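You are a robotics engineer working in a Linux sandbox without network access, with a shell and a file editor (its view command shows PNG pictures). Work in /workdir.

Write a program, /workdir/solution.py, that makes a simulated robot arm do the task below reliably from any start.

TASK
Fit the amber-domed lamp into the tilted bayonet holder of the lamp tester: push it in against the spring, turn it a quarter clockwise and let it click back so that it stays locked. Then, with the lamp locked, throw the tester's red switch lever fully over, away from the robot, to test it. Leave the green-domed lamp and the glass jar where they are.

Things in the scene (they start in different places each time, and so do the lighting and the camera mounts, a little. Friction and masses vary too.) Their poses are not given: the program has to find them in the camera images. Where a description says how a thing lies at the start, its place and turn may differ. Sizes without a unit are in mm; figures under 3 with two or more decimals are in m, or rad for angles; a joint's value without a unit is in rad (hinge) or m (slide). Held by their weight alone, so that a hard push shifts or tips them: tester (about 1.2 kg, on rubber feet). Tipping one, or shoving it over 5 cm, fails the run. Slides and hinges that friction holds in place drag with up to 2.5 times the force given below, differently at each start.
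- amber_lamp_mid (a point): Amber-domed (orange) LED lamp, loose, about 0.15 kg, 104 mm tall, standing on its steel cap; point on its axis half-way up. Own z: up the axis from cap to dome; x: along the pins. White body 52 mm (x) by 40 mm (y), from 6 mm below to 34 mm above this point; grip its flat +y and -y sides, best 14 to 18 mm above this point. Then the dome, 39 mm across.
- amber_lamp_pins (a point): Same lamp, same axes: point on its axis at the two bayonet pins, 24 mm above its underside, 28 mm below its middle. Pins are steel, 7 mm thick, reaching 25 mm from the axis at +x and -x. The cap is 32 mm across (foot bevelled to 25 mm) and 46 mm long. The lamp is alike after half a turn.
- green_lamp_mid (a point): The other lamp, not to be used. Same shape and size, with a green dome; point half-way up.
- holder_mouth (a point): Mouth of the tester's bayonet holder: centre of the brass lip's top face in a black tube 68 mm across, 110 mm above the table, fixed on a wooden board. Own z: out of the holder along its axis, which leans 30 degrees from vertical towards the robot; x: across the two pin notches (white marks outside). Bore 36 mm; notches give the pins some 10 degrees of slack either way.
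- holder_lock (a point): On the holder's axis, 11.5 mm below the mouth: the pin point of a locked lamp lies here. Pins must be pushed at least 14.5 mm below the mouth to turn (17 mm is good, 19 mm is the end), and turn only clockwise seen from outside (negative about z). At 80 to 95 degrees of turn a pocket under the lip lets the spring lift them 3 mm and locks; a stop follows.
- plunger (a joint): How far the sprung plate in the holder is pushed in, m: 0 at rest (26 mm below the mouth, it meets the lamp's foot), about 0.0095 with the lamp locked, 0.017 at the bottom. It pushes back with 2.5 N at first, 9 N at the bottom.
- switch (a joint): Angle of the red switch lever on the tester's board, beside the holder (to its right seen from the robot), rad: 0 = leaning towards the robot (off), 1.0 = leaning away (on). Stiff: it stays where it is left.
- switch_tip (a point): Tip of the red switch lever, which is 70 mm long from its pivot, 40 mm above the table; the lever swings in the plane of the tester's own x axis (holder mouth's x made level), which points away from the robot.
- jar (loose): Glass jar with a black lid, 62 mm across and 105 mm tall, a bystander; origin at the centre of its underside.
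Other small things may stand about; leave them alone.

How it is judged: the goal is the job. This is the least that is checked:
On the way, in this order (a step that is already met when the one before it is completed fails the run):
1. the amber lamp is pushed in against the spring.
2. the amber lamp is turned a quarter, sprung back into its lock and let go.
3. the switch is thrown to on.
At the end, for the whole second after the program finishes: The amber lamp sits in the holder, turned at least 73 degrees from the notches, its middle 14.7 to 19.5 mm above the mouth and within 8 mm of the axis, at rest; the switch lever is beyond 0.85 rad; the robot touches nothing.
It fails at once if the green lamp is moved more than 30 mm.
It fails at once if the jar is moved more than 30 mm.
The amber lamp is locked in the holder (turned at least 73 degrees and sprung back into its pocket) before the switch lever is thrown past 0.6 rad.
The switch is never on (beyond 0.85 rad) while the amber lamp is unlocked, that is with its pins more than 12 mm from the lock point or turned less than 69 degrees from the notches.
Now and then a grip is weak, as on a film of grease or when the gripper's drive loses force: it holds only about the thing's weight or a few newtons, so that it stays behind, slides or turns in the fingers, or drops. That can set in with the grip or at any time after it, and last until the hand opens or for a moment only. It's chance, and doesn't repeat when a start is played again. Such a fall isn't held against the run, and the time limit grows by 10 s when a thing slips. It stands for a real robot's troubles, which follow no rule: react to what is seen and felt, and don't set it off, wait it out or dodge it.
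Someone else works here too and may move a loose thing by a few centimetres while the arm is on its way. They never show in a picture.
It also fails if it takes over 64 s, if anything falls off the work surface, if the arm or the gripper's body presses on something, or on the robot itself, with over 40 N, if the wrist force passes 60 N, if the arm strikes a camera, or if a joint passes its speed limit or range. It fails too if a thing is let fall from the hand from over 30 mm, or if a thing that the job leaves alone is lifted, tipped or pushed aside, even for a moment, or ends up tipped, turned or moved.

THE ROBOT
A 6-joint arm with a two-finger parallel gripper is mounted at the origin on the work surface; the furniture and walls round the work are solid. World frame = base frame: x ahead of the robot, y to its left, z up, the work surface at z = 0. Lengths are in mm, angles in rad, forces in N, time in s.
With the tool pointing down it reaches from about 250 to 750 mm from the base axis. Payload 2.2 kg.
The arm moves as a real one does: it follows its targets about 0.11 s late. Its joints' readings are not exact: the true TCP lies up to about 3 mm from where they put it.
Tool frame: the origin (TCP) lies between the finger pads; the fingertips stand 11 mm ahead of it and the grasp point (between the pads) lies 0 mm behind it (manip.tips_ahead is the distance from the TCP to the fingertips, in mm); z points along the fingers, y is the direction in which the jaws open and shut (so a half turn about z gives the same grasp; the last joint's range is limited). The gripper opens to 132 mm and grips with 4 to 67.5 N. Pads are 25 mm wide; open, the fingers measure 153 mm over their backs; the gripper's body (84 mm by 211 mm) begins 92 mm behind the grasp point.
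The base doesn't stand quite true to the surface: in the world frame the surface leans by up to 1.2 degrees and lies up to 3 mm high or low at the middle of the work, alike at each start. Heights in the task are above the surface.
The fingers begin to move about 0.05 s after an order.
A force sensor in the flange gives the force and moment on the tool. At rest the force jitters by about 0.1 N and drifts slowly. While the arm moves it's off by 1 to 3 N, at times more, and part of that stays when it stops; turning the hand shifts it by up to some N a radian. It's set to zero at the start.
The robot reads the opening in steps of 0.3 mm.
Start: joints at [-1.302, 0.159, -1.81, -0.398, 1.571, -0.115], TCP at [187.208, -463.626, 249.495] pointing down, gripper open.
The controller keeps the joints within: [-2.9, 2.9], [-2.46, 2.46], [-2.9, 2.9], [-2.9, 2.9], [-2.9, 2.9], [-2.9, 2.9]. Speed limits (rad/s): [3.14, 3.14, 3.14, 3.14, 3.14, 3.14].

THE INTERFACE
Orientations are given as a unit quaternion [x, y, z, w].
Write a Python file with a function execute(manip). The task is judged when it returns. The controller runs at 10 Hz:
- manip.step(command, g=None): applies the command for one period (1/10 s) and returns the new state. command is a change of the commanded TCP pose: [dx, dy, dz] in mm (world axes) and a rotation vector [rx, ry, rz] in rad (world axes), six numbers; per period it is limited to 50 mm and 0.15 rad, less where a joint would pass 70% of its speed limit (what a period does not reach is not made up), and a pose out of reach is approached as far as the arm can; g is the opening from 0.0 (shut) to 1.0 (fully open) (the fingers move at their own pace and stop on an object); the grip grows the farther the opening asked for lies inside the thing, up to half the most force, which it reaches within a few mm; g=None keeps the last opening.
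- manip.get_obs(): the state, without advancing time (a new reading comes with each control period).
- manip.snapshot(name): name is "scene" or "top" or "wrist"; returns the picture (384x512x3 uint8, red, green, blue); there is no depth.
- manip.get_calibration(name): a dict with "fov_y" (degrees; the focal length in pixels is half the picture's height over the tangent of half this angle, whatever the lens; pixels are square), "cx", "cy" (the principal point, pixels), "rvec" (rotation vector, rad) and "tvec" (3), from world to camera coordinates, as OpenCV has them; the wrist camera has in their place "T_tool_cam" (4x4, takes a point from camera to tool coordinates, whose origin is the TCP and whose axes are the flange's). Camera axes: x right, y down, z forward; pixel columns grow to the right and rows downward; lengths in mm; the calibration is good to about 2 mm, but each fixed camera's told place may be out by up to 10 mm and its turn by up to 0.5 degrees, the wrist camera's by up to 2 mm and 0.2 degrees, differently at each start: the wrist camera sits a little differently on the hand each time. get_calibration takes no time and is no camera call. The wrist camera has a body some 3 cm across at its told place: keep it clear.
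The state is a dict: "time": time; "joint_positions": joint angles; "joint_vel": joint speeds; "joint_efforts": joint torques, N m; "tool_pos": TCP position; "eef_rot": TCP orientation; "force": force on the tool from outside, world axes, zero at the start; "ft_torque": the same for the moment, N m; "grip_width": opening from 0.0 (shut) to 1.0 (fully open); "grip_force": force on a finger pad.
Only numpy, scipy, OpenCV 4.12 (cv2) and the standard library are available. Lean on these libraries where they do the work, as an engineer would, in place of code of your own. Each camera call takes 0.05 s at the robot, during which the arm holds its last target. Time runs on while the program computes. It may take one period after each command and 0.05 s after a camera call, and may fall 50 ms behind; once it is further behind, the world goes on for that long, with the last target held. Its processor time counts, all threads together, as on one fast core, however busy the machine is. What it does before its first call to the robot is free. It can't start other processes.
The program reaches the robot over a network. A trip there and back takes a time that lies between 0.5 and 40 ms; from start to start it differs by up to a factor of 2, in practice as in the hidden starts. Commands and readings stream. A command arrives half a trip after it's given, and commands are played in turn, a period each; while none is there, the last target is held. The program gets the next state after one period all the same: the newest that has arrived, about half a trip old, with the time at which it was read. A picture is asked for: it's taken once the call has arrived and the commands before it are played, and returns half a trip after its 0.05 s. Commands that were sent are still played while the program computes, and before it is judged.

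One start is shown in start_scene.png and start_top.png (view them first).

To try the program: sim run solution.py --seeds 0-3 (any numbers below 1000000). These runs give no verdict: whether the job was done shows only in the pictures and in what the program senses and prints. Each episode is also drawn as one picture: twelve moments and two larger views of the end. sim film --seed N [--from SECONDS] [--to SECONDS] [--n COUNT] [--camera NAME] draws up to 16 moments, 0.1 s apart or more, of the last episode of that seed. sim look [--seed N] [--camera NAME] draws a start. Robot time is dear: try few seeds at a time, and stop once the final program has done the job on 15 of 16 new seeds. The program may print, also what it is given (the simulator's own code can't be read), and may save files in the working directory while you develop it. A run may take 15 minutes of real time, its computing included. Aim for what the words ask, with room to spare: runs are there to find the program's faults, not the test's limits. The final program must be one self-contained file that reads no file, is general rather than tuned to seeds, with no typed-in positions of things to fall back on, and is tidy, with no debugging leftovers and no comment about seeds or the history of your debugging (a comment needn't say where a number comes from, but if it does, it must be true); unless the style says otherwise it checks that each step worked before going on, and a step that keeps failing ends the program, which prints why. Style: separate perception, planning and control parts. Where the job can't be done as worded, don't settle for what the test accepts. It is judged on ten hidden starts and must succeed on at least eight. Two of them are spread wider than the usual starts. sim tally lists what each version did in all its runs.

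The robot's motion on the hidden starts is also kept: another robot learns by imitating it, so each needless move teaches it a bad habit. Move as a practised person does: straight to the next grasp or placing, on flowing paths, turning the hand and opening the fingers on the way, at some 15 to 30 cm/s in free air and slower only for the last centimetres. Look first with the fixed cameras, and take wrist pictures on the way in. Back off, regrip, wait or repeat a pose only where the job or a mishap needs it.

View /workdir/start_scene.png

View /workdir/start_top.png

```bash
cd /workdir; ls -la; sim --help; sim run --help; sim look --help; sim film --help; nproc; python3 -c "import cv2, scipy, numpy; print(cv2.__version__, scipy.__version__, numpy.__version__)"
```

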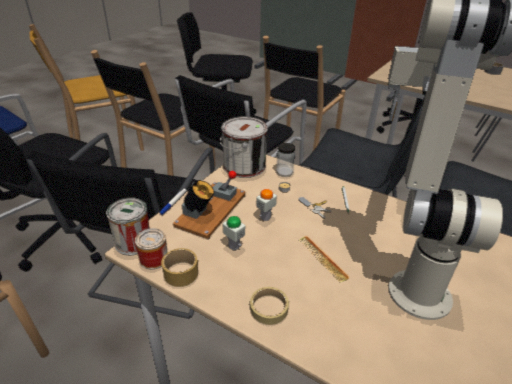

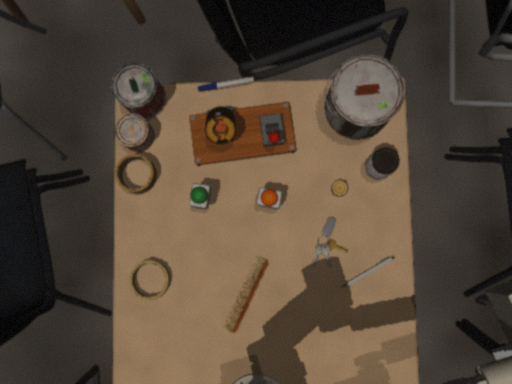

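```text
total 624
drwxr-xr-x  3 agent agent   4096 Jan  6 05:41 .
drwxr-xr-x 23 root  root    4096 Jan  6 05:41 ..
drwxr-xr-x  2 agent agent   4096 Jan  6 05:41 pics
-rw-r--r--  1 agent agent 320860 Jan  1  1970 start_scene.png
-rw-r--r--  1 agent agent 300391 Jan  1  1970 start_top.png
usage: sim [-h] {run,look,film,tally} ...

positional arguments:
  {run,look,film,tally}

options:
  -h, --help            show this help message and exit
usage: sim run [-h] [--seeds SEEDS] [--film] program

positional arguments:
  program

options:
  -h, --help     show this help message and exit
  --seeds SEEDS
  --film
usage: sim look [-h] [--seed SEED] [--camera CAMERA]

options:
  -h, --help       show this help message and exit
  --seed SEED
  --camera CAMERA
usage: sim film [-h] [--seed SEED] [--from START] [--to STOP] [--n N]
                [--camera CAMERA]

options:
  -h, --help       show this help message and exit
  --seed SEED
  --from START
  --to STOP
  --n N
  --camera CAMERA
4
4.12.0 1.16.1 2.3.5
```

```bash
cd /workdir; for s in 0 1 2 3; do sim look --seed $s; done; sim look --seed 0 --camera wrist; ls -la pics; sim tally
```

```text
picture: /workdir/pics/look_1.png
picture: /workdir/pics/look_2.png
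picture: /workdir/pics/look_3.png
picture: /workdir/pics/look_4.png
picture: /workdir/pics/look_5.png
total 1496
drwxr-xr-x 2 agent agent   4096 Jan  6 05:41 .
drwxr-xr-x 3 agent agent   4096 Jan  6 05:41 ..
-rw-r--r-- 1 agent agent 309036 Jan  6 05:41 look_1.png
-rw-r--r-- 1 agent agent 316695 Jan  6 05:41 look_2.png
-rw-r--r-- 1 agent agent 319902 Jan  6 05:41 look_3.png
-rw-r--r-- 1 agent agent 318840 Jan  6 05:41 look_4.png
-rw-r--r-- 1 agent agent 248928 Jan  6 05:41 look_5.png
no runs yet
```

```bash
cd /workdir; mkdir -p d; cat > probe0.py <<'E'
import numpy as np, cv2, pickle, time, os
def execute(manip):
    o=manip.get_obs(); print(o, manip.tips_ahead, [a for a in dir(manip) if a[0]!='_'])
    D={'obs':o}
    for n in ('scene','top','wrist'):
        D[n]=manip.snapshot(n); D[n+'_cal']=manip.get_calibration(n); print(n,D[n+'_cal'])
    k=len([f for f in os.listdir('/workdir/d') if f.startswith('s')])
    pickle.dump(D,open('/workdir/d/s%d.pkl'%k,'wb'))
E
sim run probe0.py --seeds 0-0; ls d
python3 -c "
import cv2,numpy as np
I=[cv2.imread('pics/look_%d.png'%i) for i in range(1,6)]
I.append(I[0]*0)
cv2.imwrite('m.png',np.vstack([np.hstack(I[:3]),np.hstack(I[3:])]))"
```

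View /workdir/m.png

```text
seed 0: ran (1.54 s)
  peaks (forces smoothed over 0.04 s; joint_speed as a share of its limit): {'wrist_N': 0.02, 'joint_speed': 0.0}
  printed:
    {'time': 0.0, 'joint_positions': array([-1.30162273,  0.15947213, -1.81061929, -0.39712966,  1.57079575,
           -0.11463409]), 'joint_vel': array([ 0.00084142, -0.0004569 , -0.0016355 , -0.00123716, -0.00139081,
           -0.00015971]), 'joint_efforts': array([ 1.28493720e-01, -1.60884175e+01,  1.16667526e+01, -2.96396622e+00,
            6.82883070e-03,  4.10203025e-03]), 'tool_pos': array([ 187.07295773, -463.18403631,  248.60304034]), 'eef_rot': array([ 8.28991019e-01, -5.59260867e-01, -8.22594958e-04, -7.03993244e-04]), 'force': array([0., 0., 0.]), 'ft_torque': array([-6.80217357e-05, -9.57087552e-04,  5.78952214e-04]), 'grip_force': 0.0, 'grip_width': 0.999546690843155} 11.0 ['PlanningError', 'get_calibration', 'get_obs', 'snapshot', 'step', 'tips_ahead']
    scene {'fov_y': 51.82929585189863, 'cx': 255.82668432602316, 'cy': 188.37078640646735, 'rvec': array([ 0.63823326, -2.52633773,  1.28214437]), 'tvec': array([392.80447356, 220.37117205, 965.19294586])}
    top {'fov_y': 35.52066560487226, 'cx': 258.7461284034231, 'cy': 183.10691860401332, 'rvec': array([ 2.17257926, -2.17037964,  0.1492753 ]), 'tvec': array([  -9.92114222,  514.17474016, 1349.23053712])}
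    wrist {'fov_y': 70.88141203631844, 'cx': 258.44736025004585, 'cy': 190.28554731875684, 'T_tool_cam': array([[ 9.62184787e-04, -9.70307314e-01, -2.41873503e-01,
             7.69368896e+01],
           [ 9.99999406e-01,  1.05769259e-03, -2.65025471e-04,
            -9.01645090e+00],
           [ 5.12983964e-04, -2.41873104e-01,  9.70307754e-01,
            -1.86952510e+02],
           [ 0.00000000e+00,  0.00000000e+00,  0.00000000e+00,
             1.00000000e+00]])}
1 run
s0.pkl
```

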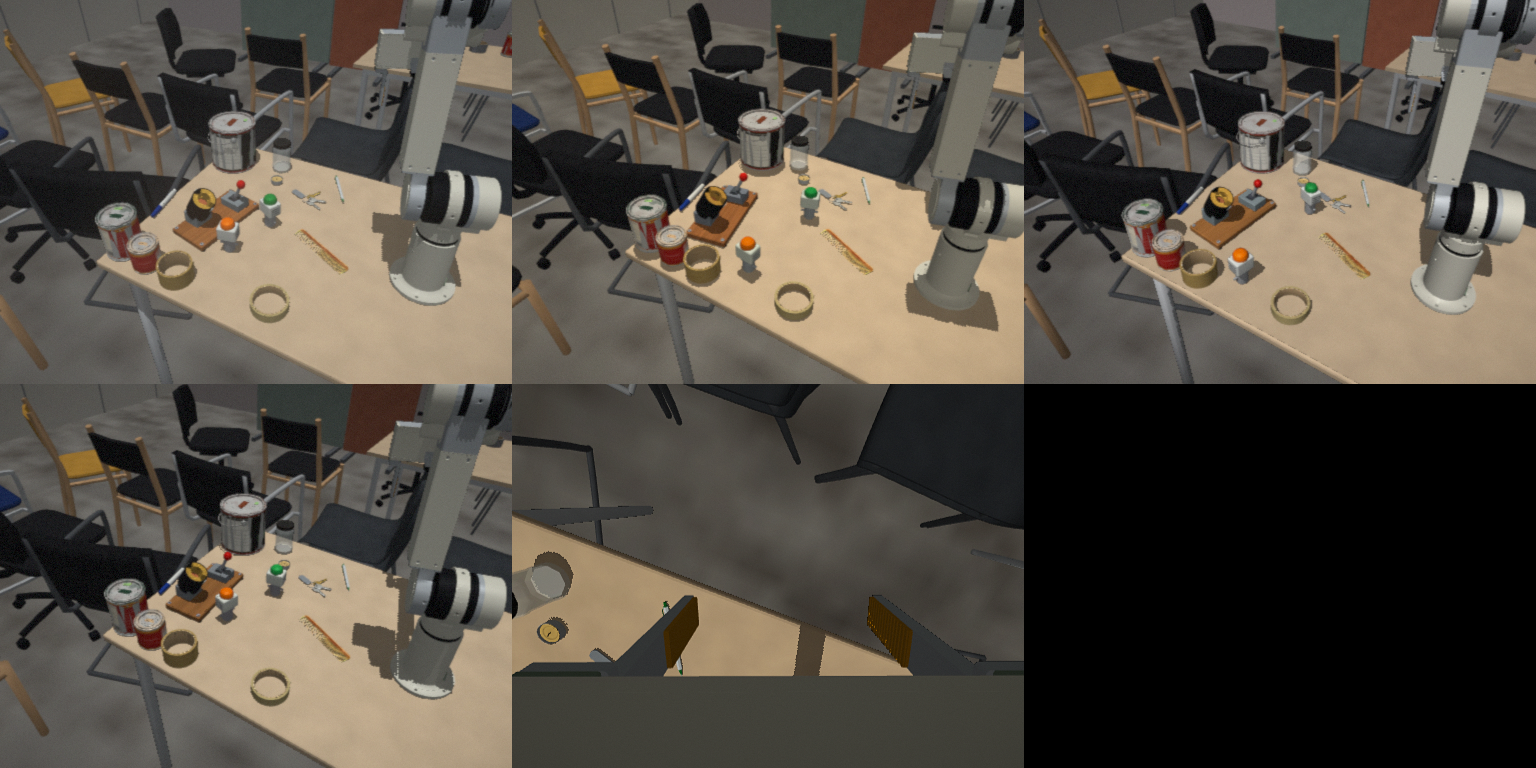

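```bash
cd /workdir; for s in 0 1 2 3 4 5 6 7 8 9 10 11 12 13 14 15; do sim look --seed $s --camera top; done >/dev/null; ls pics
python3 -c "
import cv2,numpy as np
I=[cv2.imread('pics/look_%d.png'%i)[30:330,80:450] for i in range(6,22)]
cv2.imwrite('m.png',cv2.resize(np.vstack([np.hstack(I[i:i+4]) for i in range(0,16,4)]),None,fx=1.25,fy=1.25,interpolation=cv2.INTER_CUBIC))
import pickle
D=pickle.load(open('d/s0.pkl','rb'))
a=cv2.resize(D['top'][70:230,160:340,::-1],None,fx=5,fy=5,interpolation=cv2.INTER_CUBIC)
b=cv2.resize(D['scene'][130:290,140:320,::-1],None,fx=5,fy=5,interpolation=cv2.INTER_CUBIC)
cv2.imwrite('m2.png',np.hstack([a,b]))
for n in ('top','scene'):
  c=D[n+'_cal'];R=cv2.Rodrigues(c['rvec'])[0];print(-R.T@c['tvec'],R)
"
```

View /workdir/m.png

View /workdir/m2.png

```text
look_1.png
look_10.png
look_11.png
look_12.png
look_13.png
look_14.png
look_15.png
look_16.png
look_17.png
look_18.png
look_19.png
look_2.png
look_20.png
look_21.png
look_3.png
look_4.png
look_5.png
look_6.png
look_7.png
look_8.png
look_9.png
[ 354.44191386   19.75538024 1399.59915312] [[-2.22327750e-04 -9.99774026e-01  2.12567009e-02]
 [-9.93269992e-01 -2.24120648e-03 -1.15800261e-01]
 [ 1.15821734e-01 -2.11393887e-02 -9.93045040e-01]]
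[ 22.31104911 755.30739766 750.64584378] [[-0.87668026 -0.48088804 -0.01335719]
 [-0.27312178  0.52038609 -0.80907528]
 [ 0.39602553 -0.70565219 -0.58755321]]
```

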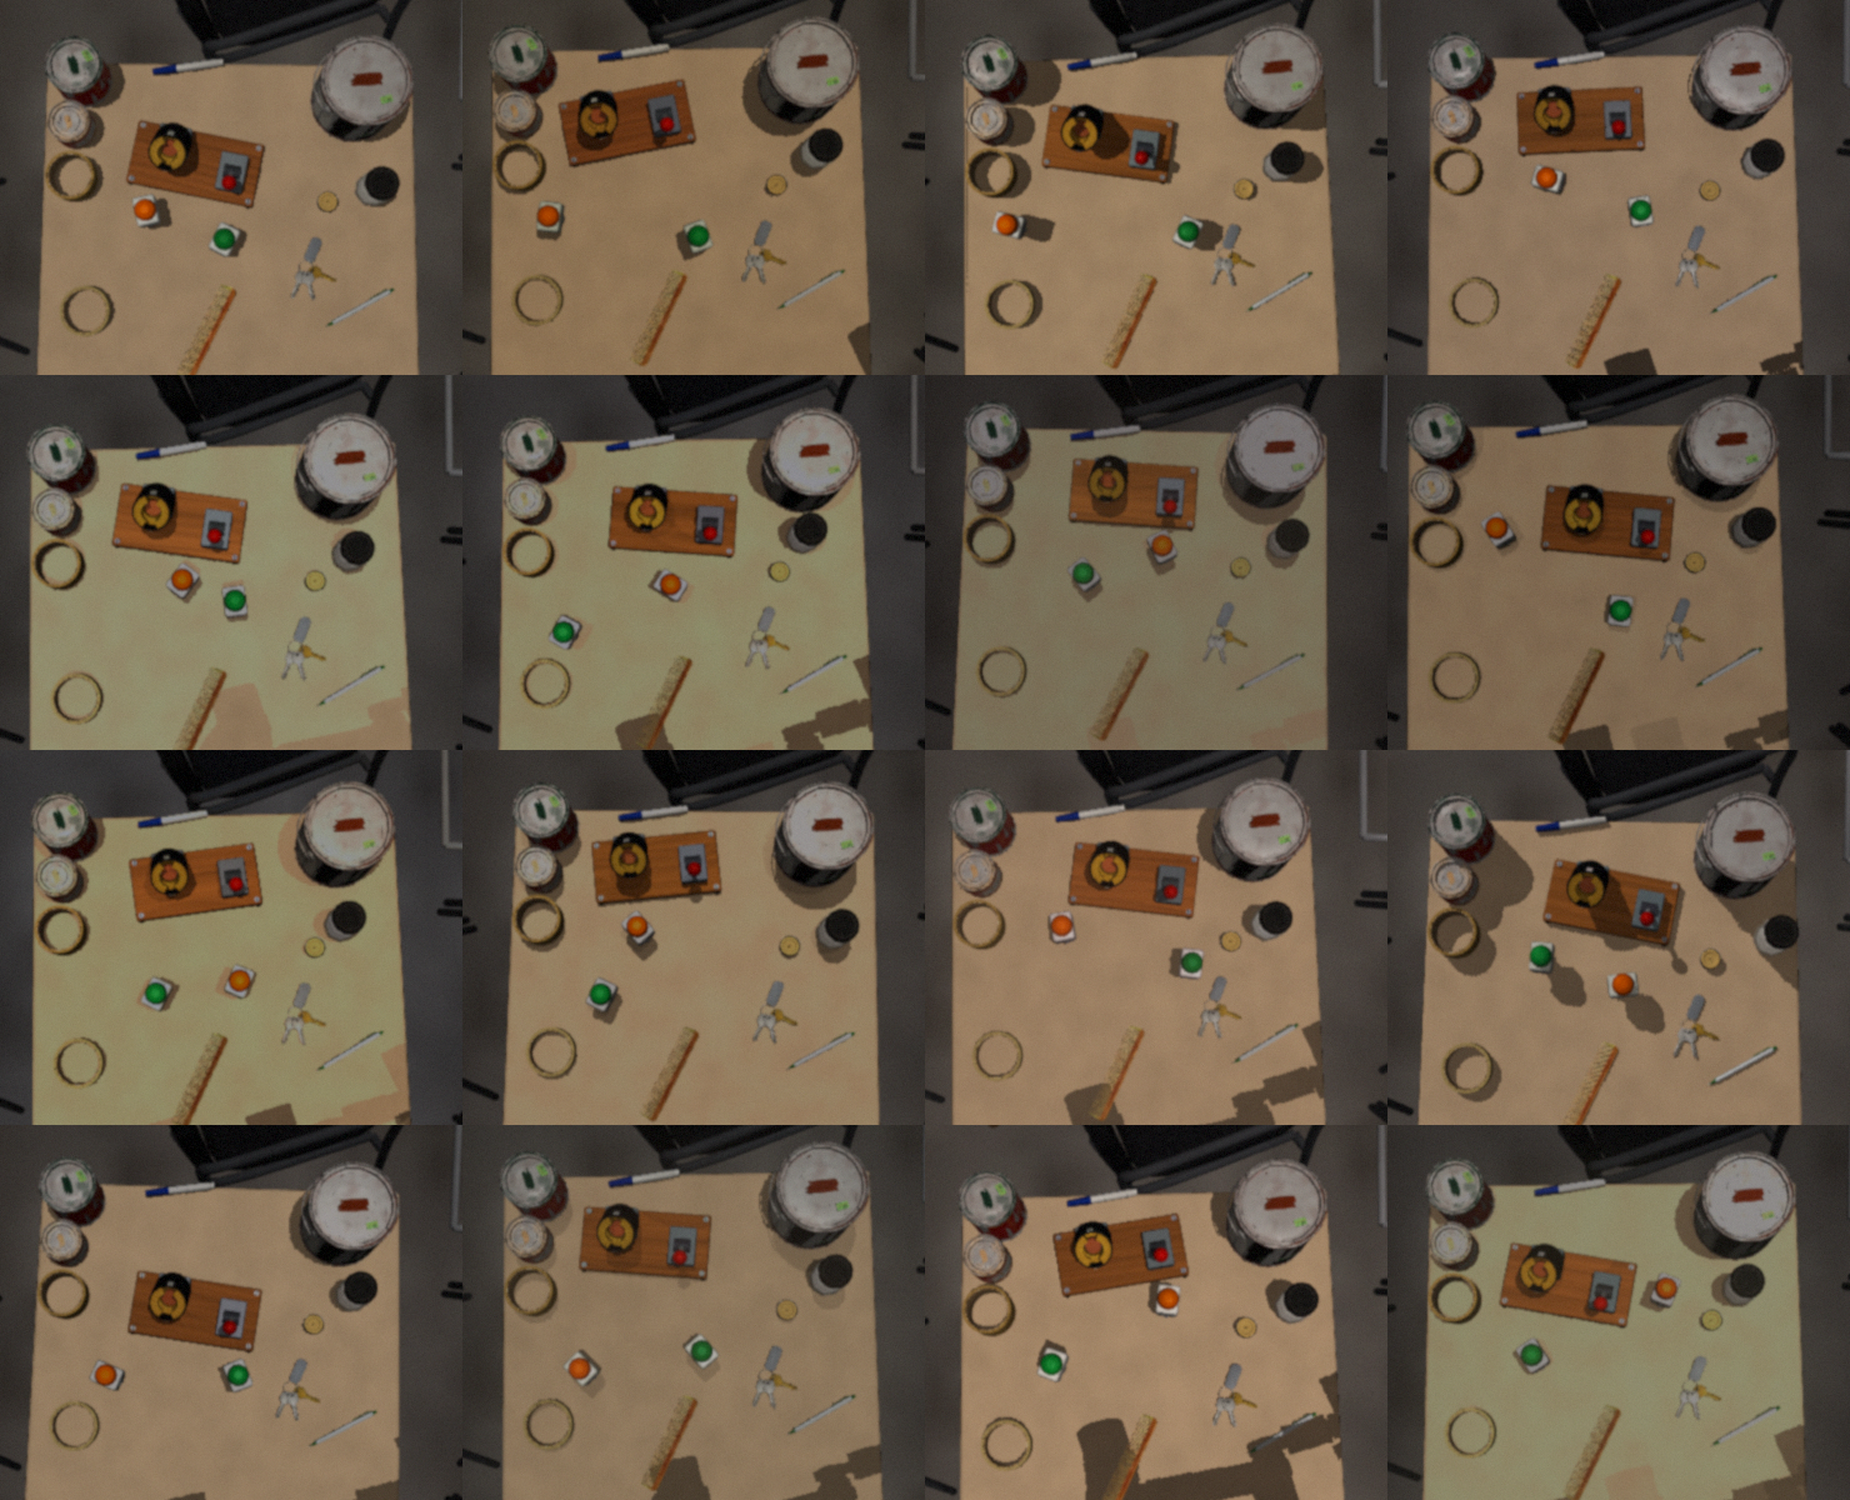

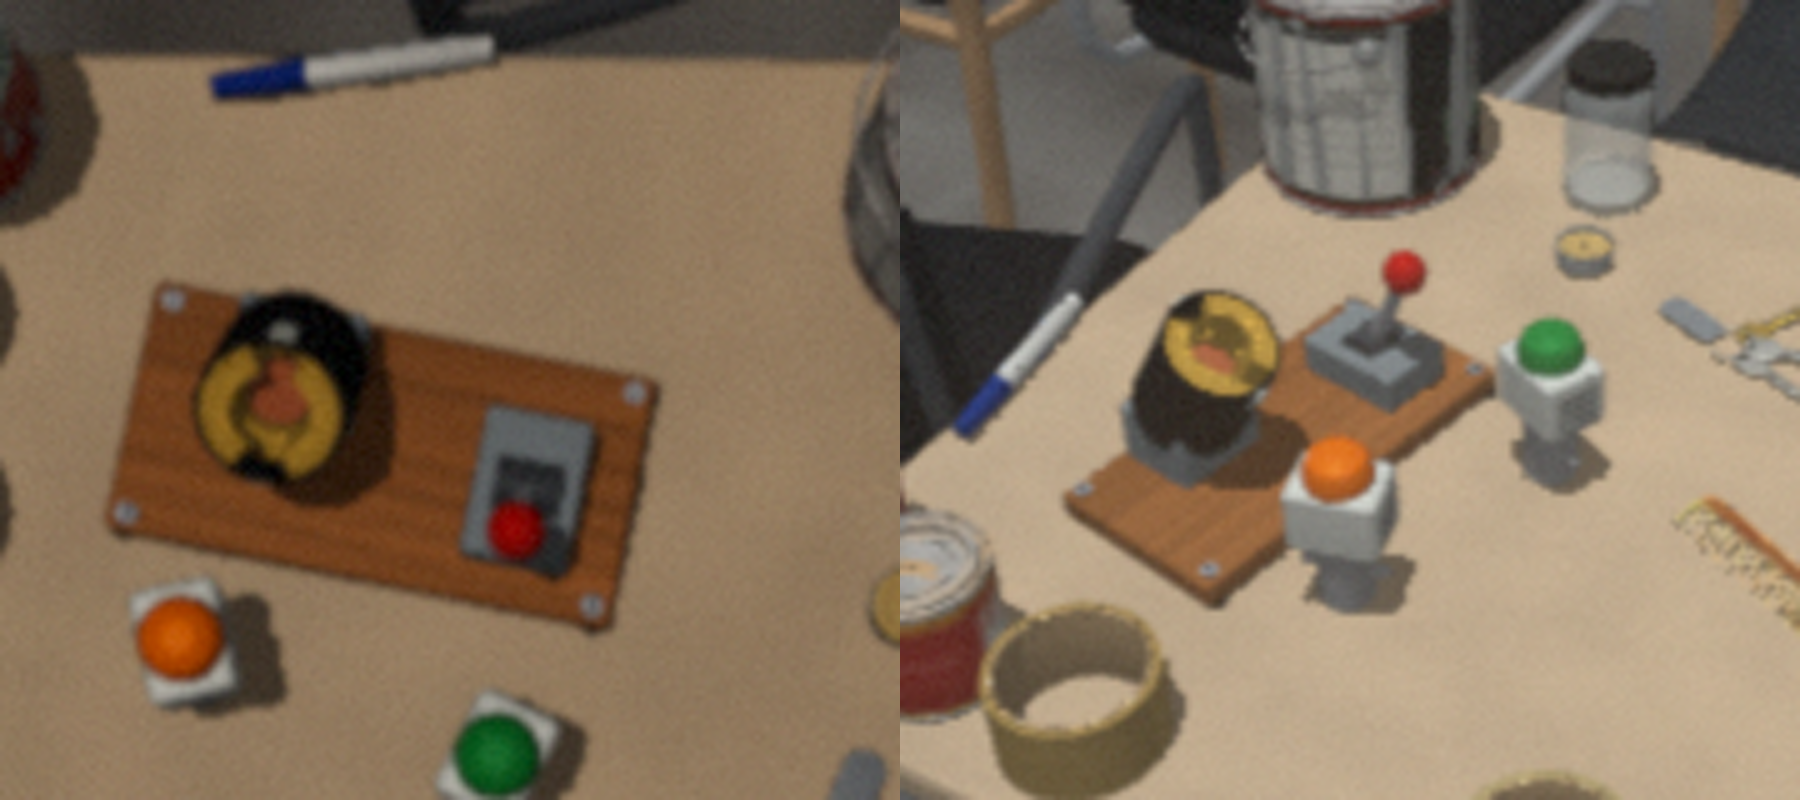

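```bash
cd /workdir; cat > t0.py <<'E'
import pickle,cv2,numpy as np
D=pickle.load(open('d/s0.pkl','rb'))
def ray(n,uv):
    c=D[n+'_cal'];R=cv2.Rodrigues(c['rvec'])[0];f=192/np.tan(np.radians(c['fov_y'])/2)
    d=R.T@np.array([(uv[0]-c['cx'])/f,(uv[1]-c['cy'])/f,1]);return -R.T@c['tvec'],d/np.linalg.norm(d)
def tri(a,b):
    A=0;B=0;rs=[ray('top',a),ray('scene',b)]
    for o,d in rs:
        M=np.eye(3)-np.outer(d,d);A=A+M;B=B+M@o
    p=np.linalg.solve(A,B);return p.round(1),np.linalg.norm(np.cross(p-rs[0][0],rs[0][1])).round(1)
T=lambda x,y:(160+x/5-.4,70+y/5-.4);S=lambda x,y:(140+(x-900)/5-.4,130+y/5-.4)
print('amber',tri(T(180,638),S(1337,470)));print('green',tri(T(497,755),S(1551,348)))
print('ball',tri(T(516,531),S(1404,272)));print('mouth',tri(T(270,411),S(1221,340)))
print('screws',tri(T(125,513),S(1208,570)),tri(T(173,300),S(1084,488)),tri(T(592,606),S(1474,369)))
print('can',tri((368,92),(232,122)), tri((137,86),(116,213)))
E
python3 t0.py
```

```text
amber (array([469.8, 127. ,  84.7]), np.float64(7.4))
green (array([418. , -11.9,  87.3]), np.float64(7.6))
ball (array([515.6, -20. , 101.5]), np.float64(7.1))
mouth (array([567.3,  86.9, 106.9]), np.float64(7.4))
screws (array([535.4, 159.3,  12.1]), np.float64(7.0)) (array([636.1, 137.7,  12. ]), np.float64(7.5)) (array([492. , -57.5,  13.8]), np.float64(6.8))
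can (array([ 684.2, -245. ,  158.6]), np.float64(12.1)) (array([713.2, 255.5, 119.8]), np.float64(3.9))
```

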